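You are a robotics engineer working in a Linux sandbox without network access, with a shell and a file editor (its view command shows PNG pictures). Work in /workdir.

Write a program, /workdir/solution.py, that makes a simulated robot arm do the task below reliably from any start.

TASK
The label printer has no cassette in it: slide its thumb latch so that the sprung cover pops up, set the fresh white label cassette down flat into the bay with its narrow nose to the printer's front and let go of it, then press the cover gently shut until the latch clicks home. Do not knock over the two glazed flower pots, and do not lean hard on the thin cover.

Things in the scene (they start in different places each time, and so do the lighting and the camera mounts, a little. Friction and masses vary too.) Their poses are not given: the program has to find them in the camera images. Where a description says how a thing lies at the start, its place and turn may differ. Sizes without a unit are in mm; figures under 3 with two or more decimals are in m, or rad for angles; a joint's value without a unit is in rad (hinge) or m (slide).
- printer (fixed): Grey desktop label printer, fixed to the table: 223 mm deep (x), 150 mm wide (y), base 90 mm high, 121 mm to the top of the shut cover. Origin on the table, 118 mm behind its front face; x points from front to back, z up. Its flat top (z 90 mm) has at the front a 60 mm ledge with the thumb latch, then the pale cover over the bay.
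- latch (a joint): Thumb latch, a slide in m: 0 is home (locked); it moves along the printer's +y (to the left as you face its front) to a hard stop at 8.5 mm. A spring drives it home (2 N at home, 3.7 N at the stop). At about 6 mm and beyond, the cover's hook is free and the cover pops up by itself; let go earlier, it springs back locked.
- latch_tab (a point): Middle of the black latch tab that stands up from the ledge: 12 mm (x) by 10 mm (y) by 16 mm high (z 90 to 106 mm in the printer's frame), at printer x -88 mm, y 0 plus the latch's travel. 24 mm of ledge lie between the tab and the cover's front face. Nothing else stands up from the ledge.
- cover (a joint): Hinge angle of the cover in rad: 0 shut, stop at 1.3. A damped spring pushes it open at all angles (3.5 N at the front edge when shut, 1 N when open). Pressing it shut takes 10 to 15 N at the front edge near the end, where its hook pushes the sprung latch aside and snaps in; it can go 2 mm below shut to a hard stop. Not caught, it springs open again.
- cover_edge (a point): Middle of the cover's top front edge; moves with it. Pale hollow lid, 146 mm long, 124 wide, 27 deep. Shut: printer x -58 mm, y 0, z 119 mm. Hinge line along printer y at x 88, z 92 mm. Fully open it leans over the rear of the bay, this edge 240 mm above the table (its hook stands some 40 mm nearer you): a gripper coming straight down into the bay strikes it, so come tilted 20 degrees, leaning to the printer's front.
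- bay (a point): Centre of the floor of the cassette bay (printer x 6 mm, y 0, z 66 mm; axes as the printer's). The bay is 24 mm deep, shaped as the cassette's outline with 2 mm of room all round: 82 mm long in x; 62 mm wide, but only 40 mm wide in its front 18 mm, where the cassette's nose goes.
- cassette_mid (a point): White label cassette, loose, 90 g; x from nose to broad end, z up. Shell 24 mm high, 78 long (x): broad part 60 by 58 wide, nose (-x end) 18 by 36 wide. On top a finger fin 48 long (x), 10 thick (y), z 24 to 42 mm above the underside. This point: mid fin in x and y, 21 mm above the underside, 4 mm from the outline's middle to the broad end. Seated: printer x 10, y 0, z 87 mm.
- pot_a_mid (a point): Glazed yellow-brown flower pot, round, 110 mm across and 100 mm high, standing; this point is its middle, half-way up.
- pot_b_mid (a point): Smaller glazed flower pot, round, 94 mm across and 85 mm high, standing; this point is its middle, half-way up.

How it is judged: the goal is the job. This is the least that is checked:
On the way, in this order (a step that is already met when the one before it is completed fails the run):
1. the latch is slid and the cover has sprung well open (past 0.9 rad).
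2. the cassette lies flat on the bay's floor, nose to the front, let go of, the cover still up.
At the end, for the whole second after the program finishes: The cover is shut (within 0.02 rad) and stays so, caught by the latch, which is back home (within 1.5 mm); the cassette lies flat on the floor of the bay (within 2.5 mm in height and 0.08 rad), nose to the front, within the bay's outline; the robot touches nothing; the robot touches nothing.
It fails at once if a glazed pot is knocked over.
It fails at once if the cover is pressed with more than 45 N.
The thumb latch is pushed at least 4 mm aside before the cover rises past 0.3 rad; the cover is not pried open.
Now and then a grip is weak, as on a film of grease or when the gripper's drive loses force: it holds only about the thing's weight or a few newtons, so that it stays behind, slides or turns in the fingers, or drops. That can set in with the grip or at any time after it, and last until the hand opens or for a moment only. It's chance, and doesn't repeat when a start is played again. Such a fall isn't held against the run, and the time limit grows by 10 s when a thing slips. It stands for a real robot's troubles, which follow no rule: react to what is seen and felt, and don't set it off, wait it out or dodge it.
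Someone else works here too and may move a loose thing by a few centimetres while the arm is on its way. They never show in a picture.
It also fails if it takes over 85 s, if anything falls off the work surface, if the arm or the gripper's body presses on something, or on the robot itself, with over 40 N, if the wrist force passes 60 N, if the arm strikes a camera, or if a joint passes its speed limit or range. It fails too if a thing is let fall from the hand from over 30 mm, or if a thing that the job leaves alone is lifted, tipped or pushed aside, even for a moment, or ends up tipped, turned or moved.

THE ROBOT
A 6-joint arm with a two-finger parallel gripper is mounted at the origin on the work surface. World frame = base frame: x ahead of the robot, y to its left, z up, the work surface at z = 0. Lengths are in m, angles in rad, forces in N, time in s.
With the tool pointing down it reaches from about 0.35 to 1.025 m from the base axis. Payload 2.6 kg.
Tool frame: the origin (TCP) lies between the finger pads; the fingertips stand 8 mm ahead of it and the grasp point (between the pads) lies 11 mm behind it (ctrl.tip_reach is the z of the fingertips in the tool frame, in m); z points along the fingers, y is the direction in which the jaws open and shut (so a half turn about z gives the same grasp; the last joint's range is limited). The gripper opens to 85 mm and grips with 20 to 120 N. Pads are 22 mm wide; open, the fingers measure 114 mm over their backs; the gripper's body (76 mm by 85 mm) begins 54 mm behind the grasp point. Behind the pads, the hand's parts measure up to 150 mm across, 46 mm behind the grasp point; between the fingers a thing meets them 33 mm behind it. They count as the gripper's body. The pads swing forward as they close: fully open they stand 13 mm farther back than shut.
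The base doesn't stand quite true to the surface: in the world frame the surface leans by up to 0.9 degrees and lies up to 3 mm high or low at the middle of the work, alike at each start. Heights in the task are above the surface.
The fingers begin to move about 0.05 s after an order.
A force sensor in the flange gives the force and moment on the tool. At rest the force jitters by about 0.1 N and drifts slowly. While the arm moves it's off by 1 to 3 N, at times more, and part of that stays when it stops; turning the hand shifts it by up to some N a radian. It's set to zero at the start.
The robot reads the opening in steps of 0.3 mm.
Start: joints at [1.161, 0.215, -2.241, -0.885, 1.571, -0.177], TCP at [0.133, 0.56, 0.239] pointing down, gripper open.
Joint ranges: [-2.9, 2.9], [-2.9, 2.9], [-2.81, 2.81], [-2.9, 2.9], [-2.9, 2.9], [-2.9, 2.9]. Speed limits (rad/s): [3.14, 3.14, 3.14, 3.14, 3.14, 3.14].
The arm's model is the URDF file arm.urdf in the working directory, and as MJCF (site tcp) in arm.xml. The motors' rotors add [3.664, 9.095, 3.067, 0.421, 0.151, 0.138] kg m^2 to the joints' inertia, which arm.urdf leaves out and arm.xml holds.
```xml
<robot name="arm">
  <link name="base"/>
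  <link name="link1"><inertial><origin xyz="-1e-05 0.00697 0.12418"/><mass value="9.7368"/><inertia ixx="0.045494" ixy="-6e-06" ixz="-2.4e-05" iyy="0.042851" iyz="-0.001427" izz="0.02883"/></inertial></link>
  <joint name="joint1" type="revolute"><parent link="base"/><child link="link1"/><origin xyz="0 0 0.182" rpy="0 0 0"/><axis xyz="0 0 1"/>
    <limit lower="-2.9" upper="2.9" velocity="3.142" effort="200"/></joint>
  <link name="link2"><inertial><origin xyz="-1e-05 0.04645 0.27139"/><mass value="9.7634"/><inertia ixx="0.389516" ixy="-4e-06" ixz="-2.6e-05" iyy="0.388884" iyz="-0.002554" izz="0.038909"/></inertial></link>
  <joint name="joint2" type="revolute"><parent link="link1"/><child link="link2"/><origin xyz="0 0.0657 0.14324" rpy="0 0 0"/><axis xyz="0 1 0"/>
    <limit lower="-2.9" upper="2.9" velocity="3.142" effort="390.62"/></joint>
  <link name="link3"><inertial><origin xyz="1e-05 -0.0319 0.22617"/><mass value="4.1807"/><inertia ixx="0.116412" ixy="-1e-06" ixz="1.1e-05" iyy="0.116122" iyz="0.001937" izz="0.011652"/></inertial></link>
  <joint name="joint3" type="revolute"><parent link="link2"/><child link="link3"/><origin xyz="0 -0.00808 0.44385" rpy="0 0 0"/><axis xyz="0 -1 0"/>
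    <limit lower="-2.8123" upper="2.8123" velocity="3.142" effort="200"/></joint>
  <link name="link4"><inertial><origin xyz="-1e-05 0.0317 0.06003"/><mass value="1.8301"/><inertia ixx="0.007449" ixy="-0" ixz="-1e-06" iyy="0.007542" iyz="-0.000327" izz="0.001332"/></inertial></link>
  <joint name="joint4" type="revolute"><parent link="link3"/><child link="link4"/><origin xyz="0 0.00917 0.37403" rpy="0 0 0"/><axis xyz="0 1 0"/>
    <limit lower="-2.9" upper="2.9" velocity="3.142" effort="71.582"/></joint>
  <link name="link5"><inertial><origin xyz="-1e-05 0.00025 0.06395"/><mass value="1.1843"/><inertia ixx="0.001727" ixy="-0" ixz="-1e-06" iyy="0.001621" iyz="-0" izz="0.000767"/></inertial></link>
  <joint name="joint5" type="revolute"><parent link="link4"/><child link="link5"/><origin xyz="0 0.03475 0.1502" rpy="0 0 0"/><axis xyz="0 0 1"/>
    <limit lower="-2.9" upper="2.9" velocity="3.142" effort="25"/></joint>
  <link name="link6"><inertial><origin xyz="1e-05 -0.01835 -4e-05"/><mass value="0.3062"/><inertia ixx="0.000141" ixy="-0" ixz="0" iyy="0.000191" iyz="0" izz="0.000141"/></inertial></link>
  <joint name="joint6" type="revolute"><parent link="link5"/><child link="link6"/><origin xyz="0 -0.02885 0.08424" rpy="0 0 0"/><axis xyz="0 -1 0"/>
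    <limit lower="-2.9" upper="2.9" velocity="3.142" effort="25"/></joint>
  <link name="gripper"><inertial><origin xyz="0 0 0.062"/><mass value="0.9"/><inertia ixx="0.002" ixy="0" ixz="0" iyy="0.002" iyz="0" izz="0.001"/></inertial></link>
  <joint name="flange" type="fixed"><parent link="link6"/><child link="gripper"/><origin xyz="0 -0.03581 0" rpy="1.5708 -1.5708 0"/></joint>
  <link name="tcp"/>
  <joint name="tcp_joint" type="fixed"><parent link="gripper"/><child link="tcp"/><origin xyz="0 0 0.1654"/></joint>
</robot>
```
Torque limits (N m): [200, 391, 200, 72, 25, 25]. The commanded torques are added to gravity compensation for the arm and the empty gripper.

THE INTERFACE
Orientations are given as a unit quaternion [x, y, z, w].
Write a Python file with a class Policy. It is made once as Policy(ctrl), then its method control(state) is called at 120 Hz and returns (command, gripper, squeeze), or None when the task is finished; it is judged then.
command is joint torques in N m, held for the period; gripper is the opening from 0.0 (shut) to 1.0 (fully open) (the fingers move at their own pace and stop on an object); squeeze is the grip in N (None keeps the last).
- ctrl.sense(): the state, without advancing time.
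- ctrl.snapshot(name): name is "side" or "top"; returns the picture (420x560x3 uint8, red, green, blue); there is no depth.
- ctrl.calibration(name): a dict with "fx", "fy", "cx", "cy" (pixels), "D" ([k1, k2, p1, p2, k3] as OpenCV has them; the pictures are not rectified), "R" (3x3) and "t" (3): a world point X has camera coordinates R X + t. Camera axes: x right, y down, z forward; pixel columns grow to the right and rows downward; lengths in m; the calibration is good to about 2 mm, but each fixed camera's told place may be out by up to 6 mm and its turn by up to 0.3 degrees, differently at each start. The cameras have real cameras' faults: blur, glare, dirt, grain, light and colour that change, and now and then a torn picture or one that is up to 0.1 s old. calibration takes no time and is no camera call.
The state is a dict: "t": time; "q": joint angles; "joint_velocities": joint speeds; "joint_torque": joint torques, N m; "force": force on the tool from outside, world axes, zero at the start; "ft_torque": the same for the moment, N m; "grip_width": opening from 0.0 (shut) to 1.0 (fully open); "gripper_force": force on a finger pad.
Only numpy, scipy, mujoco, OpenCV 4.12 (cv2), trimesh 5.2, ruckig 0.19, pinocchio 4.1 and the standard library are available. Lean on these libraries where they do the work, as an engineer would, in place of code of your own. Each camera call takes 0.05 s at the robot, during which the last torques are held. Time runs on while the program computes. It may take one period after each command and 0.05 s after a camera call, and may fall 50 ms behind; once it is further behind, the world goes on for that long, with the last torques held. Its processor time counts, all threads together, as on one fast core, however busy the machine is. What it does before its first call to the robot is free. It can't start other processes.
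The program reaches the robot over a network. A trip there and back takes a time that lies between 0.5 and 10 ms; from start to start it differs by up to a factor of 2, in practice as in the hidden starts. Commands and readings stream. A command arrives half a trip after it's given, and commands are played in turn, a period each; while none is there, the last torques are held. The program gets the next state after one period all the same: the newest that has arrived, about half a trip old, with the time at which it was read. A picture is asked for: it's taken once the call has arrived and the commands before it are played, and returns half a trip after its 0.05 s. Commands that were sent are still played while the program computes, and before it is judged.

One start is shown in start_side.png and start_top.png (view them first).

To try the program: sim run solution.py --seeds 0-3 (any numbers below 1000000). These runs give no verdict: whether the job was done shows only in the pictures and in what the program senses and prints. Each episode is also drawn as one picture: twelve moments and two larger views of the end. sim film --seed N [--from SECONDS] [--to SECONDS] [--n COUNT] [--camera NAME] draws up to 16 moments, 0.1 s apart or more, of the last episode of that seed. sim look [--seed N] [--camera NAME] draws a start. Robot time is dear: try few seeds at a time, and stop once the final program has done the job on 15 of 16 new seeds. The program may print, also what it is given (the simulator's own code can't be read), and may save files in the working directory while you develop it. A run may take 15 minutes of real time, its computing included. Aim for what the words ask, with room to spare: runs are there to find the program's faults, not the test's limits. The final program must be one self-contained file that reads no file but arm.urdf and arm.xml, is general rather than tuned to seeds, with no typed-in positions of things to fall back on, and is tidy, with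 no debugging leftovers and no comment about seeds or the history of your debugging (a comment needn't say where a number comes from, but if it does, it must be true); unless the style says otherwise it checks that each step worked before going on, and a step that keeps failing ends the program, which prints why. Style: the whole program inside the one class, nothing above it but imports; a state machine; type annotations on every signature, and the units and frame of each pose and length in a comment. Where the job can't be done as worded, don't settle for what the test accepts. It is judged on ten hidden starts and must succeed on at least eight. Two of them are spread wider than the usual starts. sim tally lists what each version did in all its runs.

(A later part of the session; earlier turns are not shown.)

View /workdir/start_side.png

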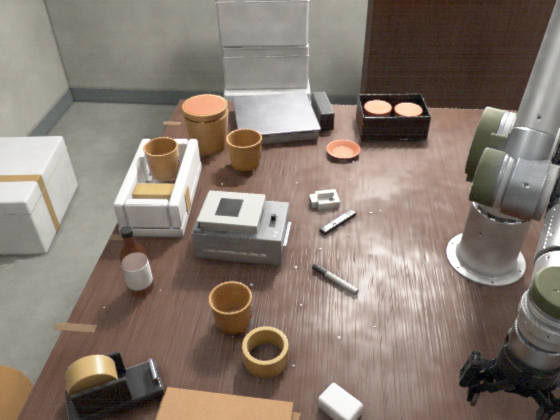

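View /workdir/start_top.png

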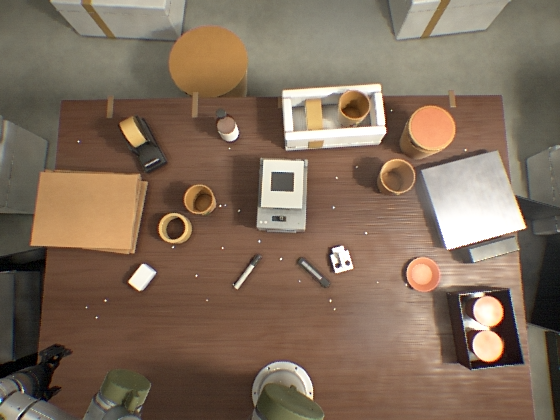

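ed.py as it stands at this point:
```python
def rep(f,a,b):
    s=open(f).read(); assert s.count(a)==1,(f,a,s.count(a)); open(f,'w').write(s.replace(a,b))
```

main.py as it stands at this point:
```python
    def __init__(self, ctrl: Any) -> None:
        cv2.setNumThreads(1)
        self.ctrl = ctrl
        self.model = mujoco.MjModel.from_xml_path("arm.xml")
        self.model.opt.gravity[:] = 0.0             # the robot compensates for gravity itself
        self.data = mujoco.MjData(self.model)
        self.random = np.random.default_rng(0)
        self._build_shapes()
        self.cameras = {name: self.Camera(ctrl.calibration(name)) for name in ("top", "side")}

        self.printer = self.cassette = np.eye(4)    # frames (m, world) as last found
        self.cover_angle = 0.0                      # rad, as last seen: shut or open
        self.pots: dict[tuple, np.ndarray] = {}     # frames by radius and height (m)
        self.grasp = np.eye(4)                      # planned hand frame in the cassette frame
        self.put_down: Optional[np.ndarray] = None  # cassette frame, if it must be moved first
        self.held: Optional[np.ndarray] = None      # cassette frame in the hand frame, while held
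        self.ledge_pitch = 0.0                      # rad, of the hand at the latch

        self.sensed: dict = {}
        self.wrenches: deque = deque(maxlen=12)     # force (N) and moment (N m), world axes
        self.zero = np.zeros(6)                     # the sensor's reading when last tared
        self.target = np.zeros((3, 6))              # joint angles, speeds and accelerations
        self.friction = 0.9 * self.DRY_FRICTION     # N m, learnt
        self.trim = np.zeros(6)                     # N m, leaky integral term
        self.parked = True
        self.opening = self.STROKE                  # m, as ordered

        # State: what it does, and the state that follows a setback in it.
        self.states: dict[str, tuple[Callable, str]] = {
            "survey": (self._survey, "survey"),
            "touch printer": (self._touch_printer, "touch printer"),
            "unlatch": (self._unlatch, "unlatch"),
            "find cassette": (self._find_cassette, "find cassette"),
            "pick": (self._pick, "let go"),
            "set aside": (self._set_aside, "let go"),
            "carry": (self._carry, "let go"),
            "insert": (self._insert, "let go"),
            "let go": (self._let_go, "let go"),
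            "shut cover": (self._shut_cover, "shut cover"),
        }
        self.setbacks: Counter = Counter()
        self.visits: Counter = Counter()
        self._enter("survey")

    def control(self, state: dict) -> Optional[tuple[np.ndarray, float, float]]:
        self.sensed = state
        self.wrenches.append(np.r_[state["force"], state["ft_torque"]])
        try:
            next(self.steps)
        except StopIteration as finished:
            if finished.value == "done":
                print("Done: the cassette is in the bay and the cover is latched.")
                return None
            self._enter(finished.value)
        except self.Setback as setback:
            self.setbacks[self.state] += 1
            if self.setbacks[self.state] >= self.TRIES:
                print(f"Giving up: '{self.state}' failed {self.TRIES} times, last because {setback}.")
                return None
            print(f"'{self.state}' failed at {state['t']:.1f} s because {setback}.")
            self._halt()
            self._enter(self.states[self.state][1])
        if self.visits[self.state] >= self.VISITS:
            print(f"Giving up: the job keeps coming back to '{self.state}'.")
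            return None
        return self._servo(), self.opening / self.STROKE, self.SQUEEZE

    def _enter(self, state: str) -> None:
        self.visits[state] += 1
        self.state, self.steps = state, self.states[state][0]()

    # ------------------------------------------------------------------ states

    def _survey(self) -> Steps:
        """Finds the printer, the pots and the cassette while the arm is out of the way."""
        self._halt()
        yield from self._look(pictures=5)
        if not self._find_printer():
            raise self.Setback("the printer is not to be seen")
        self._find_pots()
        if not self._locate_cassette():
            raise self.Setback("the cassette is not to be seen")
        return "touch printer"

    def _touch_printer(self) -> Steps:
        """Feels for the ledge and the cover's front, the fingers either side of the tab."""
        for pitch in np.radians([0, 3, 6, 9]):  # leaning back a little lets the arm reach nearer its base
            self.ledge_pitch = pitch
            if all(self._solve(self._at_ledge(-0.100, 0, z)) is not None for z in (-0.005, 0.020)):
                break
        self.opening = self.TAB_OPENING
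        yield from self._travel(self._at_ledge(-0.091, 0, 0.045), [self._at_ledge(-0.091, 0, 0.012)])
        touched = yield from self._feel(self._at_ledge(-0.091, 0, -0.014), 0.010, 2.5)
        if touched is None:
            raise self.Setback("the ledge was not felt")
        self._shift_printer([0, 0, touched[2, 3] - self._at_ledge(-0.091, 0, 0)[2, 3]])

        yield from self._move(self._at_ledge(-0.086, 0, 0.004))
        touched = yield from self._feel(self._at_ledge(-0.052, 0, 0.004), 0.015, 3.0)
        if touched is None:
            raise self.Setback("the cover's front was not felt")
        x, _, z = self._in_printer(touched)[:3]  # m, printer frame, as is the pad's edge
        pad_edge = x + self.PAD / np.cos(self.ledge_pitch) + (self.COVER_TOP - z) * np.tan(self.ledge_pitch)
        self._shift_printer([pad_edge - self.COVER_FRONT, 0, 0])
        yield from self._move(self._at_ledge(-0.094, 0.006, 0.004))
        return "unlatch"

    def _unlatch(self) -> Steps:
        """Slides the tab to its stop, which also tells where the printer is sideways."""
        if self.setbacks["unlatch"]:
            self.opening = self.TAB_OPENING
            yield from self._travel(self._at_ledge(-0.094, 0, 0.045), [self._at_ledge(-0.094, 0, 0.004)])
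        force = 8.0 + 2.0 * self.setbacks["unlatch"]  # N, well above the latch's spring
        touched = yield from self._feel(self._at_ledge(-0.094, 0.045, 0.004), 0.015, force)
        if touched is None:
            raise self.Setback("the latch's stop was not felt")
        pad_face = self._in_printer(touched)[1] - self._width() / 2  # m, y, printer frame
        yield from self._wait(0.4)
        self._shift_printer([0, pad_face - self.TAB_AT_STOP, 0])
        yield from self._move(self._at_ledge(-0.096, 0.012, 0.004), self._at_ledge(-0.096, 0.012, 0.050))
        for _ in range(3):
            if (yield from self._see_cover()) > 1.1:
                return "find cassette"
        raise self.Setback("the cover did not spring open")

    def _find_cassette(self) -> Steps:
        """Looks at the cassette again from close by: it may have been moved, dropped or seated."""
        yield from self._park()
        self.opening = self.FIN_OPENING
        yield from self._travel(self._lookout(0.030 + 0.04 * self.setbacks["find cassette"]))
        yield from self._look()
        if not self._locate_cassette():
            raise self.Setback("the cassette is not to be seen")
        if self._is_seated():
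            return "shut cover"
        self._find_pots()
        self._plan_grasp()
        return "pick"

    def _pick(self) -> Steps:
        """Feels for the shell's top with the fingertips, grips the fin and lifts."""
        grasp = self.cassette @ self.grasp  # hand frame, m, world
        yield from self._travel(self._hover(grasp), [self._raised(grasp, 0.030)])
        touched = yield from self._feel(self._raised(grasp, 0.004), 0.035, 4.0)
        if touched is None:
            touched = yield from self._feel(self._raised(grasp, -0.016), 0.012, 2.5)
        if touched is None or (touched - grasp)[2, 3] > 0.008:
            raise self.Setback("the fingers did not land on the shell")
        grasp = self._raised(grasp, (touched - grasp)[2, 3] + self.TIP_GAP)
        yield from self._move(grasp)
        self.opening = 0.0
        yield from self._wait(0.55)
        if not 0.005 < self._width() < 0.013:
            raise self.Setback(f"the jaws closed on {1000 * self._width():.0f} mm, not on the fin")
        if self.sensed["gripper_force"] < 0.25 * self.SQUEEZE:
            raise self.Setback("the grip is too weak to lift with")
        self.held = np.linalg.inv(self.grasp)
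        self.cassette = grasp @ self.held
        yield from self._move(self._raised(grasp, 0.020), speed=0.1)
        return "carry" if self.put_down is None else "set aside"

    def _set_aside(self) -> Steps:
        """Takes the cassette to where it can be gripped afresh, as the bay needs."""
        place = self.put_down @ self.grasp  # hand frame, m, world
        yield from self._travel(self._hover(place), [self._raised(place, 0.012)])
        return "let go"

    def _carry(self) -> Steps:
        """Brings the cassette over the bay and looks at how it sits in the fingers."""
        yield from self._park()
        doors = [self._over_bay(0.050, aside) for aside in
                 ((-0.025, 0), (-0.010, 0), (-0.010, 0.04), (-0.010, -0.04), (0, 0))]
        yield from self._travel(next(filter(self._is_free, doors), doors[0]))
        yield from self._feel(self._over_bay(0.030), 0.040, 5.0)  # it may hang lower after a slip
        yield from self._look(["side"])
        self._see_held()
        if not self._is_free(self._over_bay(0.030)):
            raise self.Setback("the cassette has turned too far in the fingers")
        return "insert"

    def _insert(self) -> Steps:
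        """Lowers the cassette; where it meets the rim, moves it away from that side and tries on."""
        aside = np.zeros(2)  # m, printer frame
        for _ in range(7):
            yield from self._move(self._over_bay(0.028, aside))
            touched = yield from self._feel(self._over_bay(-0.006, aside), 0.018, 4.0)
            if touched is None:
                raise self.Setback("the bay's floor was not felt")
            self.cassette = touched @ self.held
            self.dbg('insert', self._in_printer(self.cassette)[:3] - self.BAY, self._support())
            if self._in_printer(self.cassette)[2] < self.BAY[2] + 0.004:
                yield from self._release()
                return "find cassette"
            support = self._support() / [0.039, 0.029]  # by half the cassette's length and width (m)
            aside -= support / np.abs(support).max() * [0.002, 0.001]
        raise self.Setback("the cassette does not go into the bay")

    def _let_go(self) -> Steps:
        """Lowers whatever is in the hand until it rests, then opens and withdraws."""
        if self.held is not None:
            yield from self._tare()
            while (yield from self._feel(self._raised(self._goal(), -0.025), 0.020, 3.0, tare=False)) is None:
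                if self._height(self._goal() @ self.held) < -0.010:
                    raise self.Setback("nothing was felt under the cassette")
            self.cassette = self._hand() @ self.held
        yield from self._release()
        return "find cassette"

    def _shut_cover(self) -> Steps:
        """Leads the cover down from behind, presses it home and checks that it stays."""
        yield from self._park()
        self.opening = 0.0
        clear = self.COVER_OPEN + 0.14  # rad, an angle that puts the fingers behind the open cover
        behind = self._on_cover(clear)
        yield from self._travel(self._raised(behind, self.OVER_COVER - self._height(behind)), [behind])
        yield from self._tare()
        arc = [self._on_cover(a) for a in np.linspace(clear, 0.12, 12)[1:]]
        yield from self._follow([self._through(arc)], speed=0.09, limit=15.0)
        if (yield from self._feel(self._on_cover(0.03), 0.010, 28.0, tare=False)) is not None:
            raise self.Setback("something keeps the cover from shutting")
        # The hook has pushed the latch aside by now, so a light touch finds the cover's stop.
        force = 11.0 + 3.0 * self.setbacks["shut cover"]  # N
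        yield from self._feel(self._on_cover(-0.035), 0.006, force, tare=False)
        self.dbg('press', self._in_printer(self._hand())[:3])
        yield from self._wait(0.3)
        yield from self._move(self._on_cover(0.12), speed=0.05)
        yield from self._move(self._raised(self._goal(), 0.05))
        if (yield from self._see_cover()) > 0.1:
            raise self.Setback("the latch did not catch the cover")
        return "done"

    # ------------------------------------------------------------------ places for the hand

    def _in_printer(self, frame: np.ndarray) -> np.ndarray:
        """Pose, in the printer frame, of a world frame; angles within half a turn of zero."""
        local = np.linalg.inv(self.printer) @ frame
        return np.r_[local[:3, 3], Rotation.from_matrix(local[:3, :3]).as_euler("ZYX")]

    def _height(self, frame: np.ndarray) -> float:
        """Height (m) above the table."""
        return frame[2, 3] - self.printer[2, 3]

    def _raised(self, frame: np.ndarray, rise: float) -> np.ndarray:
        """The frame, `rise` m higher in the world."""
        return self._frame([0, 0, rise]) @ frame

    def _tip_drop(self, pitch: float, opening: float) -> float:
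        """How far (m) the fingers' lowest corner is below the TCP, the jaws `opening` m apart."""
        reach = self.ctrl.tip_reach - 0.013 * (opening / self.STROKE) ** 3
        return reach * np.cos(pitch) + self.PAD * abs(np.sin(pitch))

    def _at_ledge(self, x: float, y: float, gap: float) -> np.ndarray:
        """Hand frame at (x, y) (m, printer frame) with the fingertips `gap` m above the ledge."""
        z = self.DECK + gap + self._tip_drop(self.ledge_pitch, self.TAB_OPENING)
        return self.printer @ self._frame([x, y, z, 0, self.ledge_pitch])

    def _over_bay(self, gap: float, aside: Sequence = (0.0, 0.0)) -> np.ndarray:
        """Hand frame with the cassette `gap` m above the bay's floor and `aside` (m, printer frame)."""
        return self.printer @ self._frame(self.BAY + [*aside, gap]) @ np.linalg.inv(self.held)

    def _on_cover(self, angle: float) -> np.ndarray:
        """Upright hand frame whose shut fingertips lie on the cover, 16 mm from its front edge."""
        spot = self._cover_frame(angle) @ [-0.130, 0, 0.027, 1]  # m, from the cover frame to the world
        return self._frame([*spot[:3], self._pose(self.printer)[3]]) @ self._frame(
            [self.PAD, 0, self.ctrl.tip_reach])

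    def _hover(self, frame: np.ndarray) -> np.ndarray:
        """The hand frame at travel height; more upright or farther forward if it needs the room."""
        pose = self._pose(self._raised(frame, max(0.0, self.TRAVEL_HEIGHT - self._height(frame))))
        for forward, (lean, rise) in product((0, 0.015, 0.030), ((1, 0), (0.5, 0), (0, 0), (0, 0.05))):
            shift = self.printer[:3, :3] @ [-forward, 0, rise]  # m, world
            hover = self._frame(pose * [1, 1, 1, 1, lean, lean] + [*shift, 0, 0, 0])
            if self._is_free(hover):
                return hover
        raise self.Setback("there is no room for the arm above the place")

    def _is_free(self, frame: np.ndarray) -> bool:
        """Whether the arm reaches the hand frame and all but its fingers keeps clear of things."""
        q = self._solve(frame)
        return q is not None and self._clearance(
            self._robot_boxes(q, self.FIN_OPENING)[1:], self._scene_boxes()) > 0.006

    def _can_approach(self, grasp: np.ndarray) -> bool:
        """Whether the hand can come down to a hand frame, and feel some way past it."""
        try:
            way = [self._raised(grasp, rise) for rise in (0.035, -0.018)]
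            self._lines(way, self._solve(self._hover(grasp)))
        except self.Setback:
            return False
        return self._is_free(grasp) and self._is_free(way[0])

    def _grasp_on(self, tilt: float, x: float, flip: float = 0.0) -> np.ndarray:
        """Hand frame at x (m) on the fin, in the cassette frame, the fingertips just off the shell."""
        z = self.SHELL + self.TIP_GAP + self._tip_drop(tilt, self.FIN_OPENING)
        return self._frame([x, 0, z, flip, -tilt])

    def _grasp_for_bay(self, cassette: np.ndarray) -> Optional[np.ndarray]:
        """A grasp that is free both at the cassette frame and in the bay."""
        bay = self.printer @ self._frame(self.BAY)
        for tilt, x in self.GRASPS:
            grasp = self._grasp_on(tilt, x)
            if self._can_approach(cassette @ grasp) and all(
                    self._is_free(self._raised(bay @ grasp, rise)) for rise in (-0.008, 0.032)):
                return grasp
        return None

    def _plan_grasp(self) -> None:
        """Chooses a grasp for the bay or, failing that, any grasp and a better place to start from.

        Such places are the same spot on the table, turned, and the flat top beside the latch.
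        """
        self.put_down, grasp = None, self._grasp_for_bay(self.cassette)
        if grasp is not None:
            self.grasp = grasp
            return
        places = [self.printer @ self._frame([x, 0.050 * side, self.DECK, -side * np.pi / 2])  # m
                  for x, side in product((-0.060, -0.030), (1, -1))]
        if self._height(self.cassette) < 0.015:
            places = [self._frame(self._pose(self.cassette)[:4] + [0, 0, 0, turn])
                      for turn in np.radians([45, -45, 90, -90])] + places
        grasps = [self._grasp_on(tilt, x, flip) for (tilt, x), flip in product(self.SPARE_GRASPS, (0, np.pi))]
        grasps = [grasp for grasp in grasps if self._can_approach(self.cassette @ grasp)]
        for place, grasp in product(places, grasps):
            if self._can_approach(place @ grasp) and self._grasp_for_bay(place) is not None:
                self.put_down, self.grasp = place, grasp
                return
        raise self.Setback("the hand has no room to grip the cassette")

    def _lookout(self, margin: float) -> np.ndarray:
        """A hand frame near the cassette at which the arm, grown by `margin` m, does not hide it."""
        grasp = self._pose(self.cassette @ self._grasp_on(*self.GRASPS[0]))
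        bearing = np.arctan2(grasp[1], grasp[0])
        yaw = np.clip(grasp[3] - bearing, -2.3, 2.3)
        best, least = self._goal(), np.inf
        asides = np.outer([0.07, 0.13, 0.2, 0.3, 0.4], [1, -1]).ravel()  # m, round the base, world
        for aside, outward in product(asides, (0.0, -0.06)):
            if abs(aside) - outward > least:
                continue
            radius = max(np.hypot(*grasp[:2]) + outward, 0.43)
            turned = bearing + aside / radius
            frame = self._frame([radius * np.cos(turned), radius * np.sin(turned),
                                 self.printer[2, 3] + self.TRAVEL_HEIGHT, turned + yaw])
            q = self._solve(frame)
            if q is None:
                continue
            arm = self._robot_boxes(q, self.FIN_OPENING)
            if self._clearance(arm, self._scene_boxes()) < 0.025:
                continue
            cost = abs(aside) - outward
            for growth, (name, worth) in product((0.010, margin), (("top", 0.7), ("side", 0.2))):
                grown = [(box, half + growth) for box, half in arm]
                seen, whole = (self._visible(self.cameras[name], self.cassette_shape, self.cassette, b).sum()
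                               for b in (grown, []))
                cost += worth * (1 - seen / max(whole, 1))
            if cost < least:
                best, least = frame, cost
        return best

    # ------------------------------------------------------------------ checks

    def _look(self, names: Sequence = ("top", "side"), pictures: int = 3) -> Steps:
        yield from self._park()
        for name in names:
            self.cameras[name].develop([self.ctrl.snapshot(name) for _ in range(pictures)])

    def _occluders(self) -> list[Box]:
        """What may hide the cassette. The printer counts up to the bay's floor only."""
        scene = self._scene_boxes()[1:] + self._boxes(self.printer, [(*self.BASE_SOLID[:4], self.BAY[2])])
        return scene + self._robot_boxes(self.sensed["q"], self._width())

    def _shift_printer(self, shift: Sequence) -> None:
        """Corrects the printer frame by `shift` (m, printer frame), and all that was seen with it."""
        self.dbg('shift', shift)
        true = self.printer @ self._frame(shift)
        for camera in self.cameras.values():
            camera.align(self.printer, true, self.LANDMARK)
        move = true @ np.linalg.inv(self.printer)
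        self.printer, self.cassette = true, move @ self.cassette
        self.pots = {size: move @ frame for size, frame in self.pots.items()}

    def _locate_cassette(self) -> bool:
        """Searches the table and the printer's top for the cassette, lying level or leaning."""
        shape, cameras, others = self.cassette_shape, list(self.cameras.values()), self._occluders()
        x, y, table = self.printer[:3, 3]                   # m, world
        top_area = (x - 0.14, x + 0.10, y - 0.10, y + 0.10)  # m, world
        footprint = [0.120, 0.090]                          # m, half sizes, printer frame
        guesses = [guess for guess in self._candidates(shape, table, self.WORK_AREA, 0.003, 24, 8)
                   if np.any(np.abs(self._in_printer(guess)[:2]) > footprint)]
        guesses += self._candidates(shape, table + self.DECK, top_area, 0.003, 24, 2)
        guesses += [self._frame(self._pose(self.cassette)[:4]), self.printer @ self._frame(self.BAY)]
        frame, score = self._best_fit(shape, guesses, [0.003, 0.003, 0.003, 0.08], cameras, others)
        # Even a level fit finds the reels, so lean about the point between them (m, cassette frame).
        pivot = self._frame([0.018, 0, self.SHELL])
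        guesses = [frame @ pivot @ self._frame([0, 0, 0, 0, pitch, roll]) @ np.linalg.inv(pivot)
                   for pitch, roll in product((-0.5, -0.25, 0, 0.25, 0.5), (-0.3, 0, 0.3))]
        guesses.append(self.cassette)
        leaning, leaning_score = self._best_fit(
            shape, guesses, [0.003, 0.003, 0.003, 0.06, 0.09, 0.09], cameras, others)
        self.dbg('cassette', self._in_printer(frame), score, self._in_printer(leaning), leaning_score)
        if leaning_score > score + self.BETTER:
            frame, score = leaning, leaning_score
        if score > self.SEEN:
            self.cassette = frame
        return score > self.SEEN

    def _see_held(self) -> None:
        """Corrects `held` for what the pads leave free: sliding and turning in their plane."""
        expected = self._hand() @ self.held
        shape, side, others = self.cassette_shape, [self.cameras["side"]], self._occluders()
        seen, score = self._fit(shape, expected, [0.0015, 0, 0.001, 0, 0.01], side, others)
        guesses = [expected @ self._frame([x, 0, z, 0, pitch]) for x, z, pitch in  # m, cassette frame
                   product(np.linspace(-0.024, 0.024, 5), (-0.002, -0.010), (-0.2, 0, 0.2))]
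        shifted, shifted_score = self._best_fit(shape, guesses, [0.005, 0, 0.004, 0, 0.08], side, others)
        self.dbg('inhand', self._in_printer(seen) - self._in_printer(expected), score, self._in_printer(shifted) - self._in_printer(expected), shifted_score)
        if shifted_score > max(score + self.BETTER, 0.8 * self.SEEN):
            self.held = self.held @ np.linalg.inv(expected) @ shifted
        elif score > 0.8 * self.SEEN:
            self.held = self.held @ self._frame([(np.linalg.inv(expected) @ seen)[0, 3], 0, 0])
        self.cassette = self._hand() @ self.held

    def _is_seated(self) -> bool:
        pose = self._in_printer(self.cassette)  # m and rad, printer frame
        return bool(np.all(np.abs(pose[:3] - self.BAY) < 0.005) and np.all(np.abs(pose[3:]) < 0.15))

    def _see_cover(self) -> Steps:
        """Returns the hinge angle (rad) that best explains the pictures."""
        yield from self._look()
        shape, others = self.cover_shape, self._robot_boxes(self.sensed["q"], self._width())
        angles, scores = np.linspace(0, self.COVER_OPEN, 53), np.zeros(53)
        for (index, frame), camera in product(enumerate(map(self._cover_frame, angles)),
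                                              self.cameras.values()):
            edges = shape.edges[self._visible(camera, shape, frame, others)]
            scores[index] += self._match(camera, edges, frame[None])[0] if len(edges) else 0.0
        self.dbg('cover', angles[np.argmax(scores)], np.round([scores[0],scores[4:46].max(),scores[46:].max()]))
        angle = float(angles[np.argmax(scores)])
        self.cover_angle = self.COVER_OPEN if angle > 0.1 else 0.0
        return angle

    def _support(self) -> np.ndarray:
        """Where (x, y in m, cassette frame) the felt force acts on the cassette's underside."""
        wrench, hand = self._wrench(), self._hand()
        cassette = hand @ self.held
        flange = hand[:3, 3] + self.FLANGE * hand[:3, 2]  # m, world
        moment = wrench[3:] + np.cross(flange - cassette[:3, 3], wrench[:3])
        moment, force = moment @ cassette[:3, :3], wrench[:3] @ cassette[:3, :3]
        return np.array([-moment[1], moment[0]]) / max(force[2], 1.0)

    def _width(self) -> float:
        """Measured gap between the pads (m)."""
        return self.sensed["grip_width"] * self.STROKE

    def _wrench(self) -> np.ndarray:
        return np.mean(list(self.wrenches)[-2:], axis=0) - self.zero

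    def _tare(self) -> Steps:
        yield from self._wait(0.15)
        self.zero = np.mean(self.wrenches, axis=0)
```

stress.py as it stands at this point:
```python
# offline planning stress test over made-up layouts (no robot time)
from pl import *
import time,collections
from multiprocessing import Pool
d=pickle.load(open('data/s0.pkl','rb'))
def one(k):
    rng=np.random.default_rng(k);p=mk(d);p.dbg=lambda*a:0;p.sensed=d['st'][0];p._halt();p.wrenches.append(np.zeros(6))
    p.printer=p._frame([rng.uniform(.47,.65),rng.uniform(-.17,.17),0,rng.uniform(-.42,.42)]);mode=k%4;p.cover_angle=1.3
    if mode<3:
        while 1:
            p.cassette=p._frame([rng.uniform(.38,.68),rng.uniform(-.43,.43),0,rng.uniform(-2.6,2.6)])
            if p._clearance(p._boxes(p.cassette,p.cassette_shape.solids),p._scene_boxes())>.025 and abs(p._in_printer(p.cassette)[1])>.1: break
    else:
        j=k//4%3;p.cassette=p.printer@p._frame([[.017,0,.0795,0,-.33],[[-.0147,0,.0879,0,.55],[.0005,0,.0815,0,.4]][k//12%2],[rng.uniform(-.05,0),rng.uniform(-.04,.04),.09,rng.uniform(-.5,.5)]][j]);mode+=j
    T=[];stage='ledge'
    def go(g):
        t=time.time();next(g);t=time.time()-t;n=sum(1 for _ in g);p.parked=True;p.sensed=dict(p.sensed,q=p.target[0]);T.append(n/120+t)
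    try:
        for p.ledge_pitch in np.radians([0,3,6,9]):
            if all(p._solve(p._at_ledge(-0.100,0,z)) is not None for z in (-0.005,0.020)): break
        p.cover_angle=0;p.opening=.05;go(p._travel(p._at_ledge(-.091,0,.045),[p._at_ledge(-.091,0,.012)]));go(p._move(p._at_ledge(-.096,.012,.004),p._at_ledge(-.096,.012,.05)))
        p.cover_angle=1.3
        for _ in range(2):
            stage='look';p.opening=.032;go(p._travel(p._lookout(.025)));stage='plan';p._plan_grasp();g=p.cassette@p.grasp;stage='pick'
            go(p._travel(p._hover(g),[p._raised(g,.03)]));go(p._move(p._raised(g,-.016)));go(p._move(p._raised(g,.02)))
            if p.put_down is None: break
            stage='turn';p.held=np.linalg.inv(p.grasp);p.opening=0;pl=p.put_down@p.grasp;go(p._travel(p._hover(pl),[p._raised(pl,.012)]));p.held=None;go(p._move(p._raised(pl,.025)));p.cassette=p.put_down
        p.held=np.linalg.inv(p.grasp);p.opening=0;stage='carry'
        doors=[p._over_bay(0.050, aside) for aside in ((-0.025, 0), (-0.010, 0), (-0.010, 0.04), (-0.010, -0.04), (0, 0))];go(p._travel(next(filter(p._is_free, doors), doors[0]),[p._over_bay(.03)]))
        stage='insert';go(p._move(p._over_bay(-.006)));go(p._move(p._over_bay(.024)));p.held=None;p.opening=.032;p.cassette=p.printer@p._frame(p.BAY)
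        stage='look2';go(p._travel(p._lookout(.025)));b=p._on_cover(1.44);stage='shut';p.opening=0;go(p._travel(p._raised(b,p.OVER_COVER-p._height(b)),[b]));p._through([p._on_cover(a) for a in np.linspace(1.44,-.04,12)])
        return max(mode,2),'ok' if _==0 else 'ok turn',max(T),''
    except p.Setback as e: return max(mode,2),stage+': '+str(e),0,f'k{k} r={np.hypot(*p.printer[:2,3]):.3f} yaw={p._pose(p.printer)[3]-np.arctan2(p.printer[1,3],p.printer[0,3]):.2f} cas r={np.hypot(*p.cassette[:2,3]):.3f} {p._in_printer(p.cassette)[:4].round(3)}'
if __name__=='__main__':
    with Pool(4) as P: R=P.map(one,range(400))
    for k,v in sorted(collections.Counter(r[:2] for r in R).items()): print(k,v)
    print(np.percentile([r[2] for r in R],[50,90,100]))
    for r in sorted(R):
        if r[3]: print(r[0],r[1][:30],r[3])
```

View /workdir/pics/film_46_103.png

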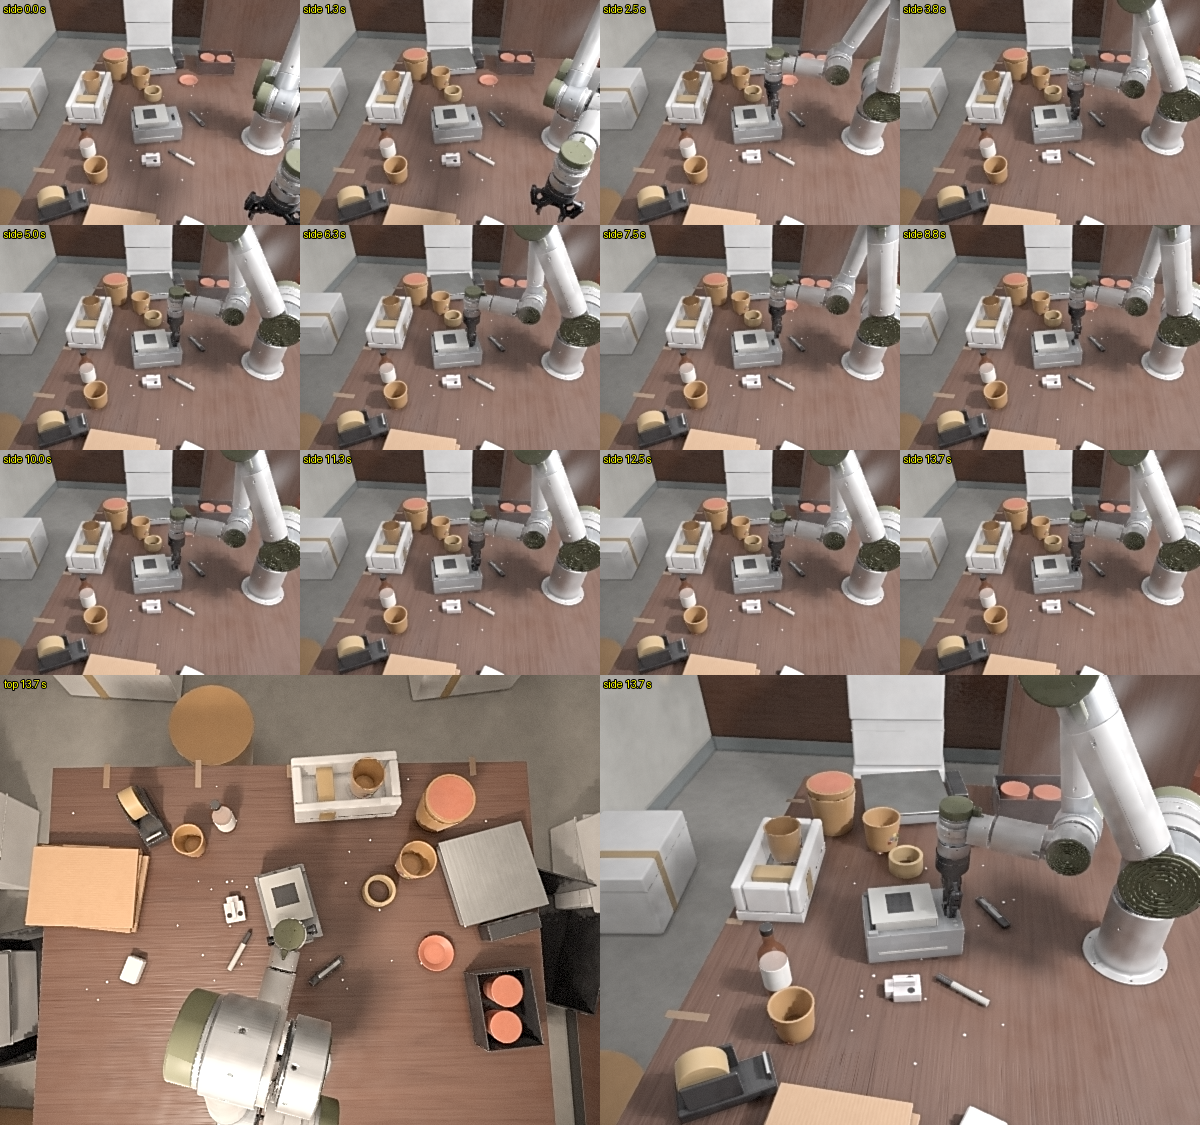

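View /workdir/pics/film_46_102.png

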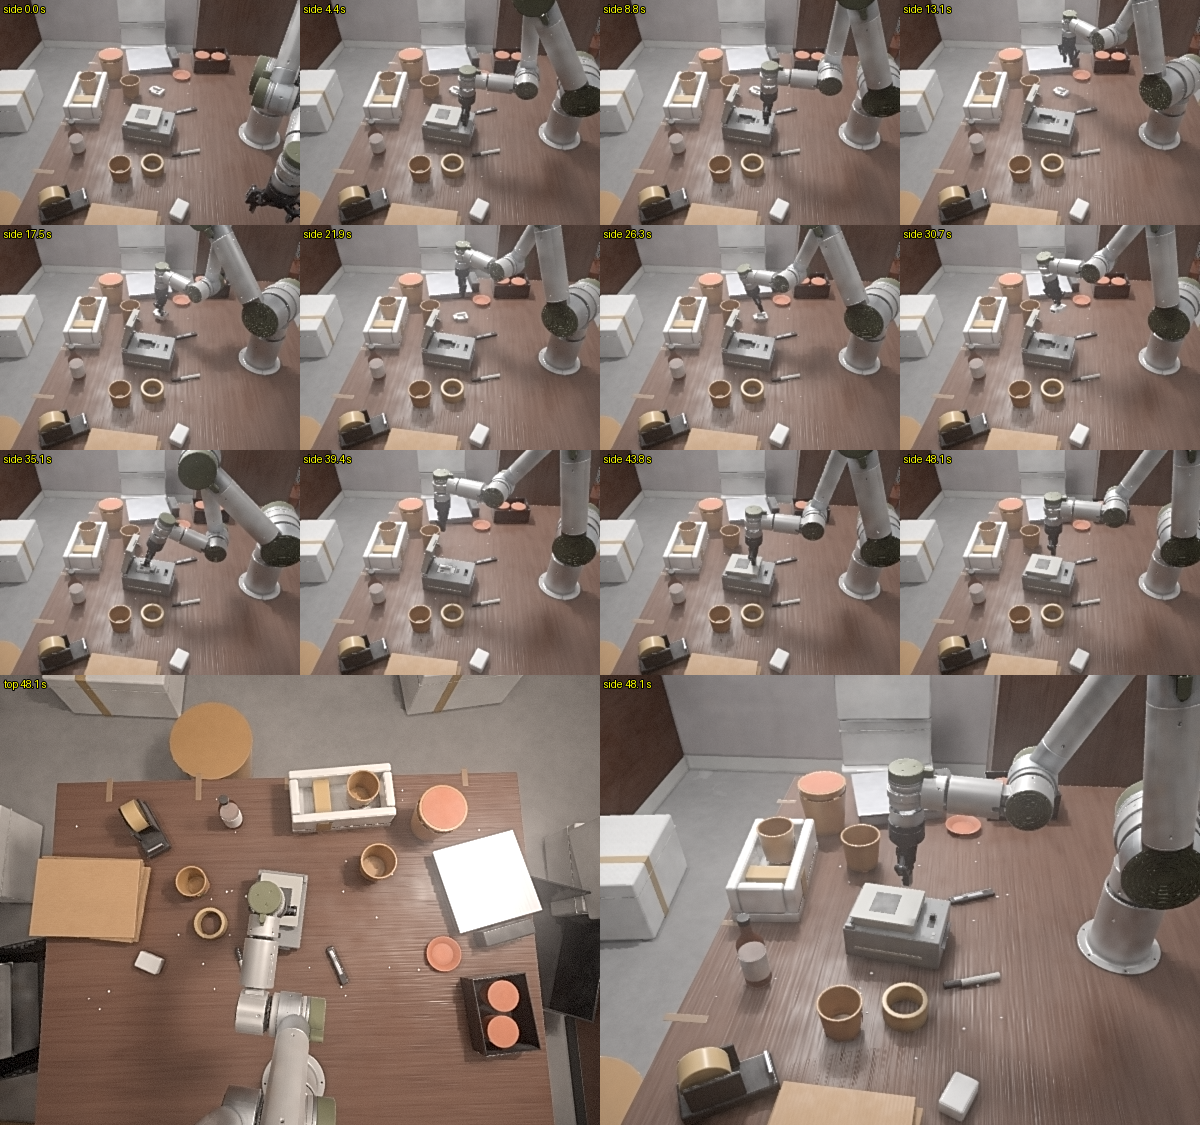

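```bash
cd /workdir; python - <<'E'
from ed import rep
def cut(f,a,b,new=''):
    s=open(f).read();i=s.index(a);j=s.index(b,i);open(f,'w').write(s[:i]+new+s[j:])
cut('main.py','        for pitch in np.radians([0, 3, 6, 9])','        self.opening = self.TAB_OPENING','        self._choose_ledge_pitch()\n')
rep('main.py','''        if self.setbacks["unlatch"]:
''','''        if self.setbacks["unlatch"]:
            self._choose_ledge_pitch()
''')
rep('main.py','''    def _over_bay(''','''    def _choose_ledge_pitch(self) -> None:
        """Leans the hand back no more than it takes to reach all of the work at the latch."""
        for pitch in np.radians(np.arange(0, 16, 1.5)):
            self.ledge_pitch = pitch
            if all(self._solve(self._at_ledge(-0.101, y, gap)) is not None
                   for y, gap in product((0, 0.045), (-0.014, 0.004, 0.025, 0.050))):
                return
        raise self.Setback("the latch is out of the arm's reach")

    def _over_bay(''')
cut('stress.py','        for p.ledge_pitch','        p.cover_angle=0','        p._choose_ledge_pitch()\n')
rep('stress.py',"go(p._move(p._at_ledge(-.096,.012,.004)","go(p._move(p._at_ledge(-.091,0,-.014),p._at_ledge(-.052,0,.004),p._at_ledge(-.094,.006,.004),p._at_ledge(-.094,.045,.004),p._at_ledge(-.096,.012,.004)")
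rep('stress.py',"rng.uniform(.47,.65)","rng.uniform(.45,.53) if k%3 else rng.uniform(.53,.70)")
rep('stress.py',"return max(mode,2),'ok' if _==0 else 'ok turn',max(T),''","return max(mode,2),('ok' if _==0 else 'ok turn')+(' lean>7' if p.ledge_pitch>.125 else ''),max(T),''")
E
cat head.py main.py vis.py mot.py devtail.py > dev.py; OMP_NUM_THREADS=1 python stress.py | grep -v survey
```

```text
(2, "carry: the place is out of the arm's reach") 4
(2, "ledge: the latch is out of the arm's reach") 1
(2, 'ok') 217
(2, 'ok lean>7') 53
(2, 'ok turn') 19
(2, 'ok turn lean>7') 6
(3, 'ok') 34
(4, 'ok turn') 26
(4, 'ok turn lean>7') 7
(5, "carry: the place is out of the arm's reach") 1
(5, 'ok') 22
(5, 'ok lean>7') 5
(5, 'ok turn lean>7') 4
(5, "pick: the way is out of the arm's reach") 1
[2.80410436 3.93647916 5.99297331]
2 carry: the place is out of the k164 r=0.458 yaw=-0.00 cas r=0.512 [-2.000e-03 -2.330e-01  0.000e+00 -2.968e+00]
2 carry: the place is out of the k173 r=0.455 yaw=-0.19 cas r=0.662 [ 0.204 -0.206  0.     2.209]
2 carry: the place is out of the k244 r=0.458 yaw=-0.10 cas r=0.616 [ 0.145 -0.181  0.    -3.096]
2 carry: the place is out of the k389 r=0.451 yaw=-0.09 cas r=0.685 [ 0.152 -0.369  0.    -2.921]
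2 ledge: the latch is out of the k230 r=0.451 yaw=0.34 cas r=0.683 [ 0.183 -0.163  0.     1.861]
5 carry: the place is out of the k11 r=0.460 yaw=0.09 cas r=0.429 [-0.03   0.05   0.09  -1.571]
5 pick: the way is out of the ar k311 r=0.463 yaw=0.07 cas r=0.451 [-0.015 -0.029  0.09   0.295]
```

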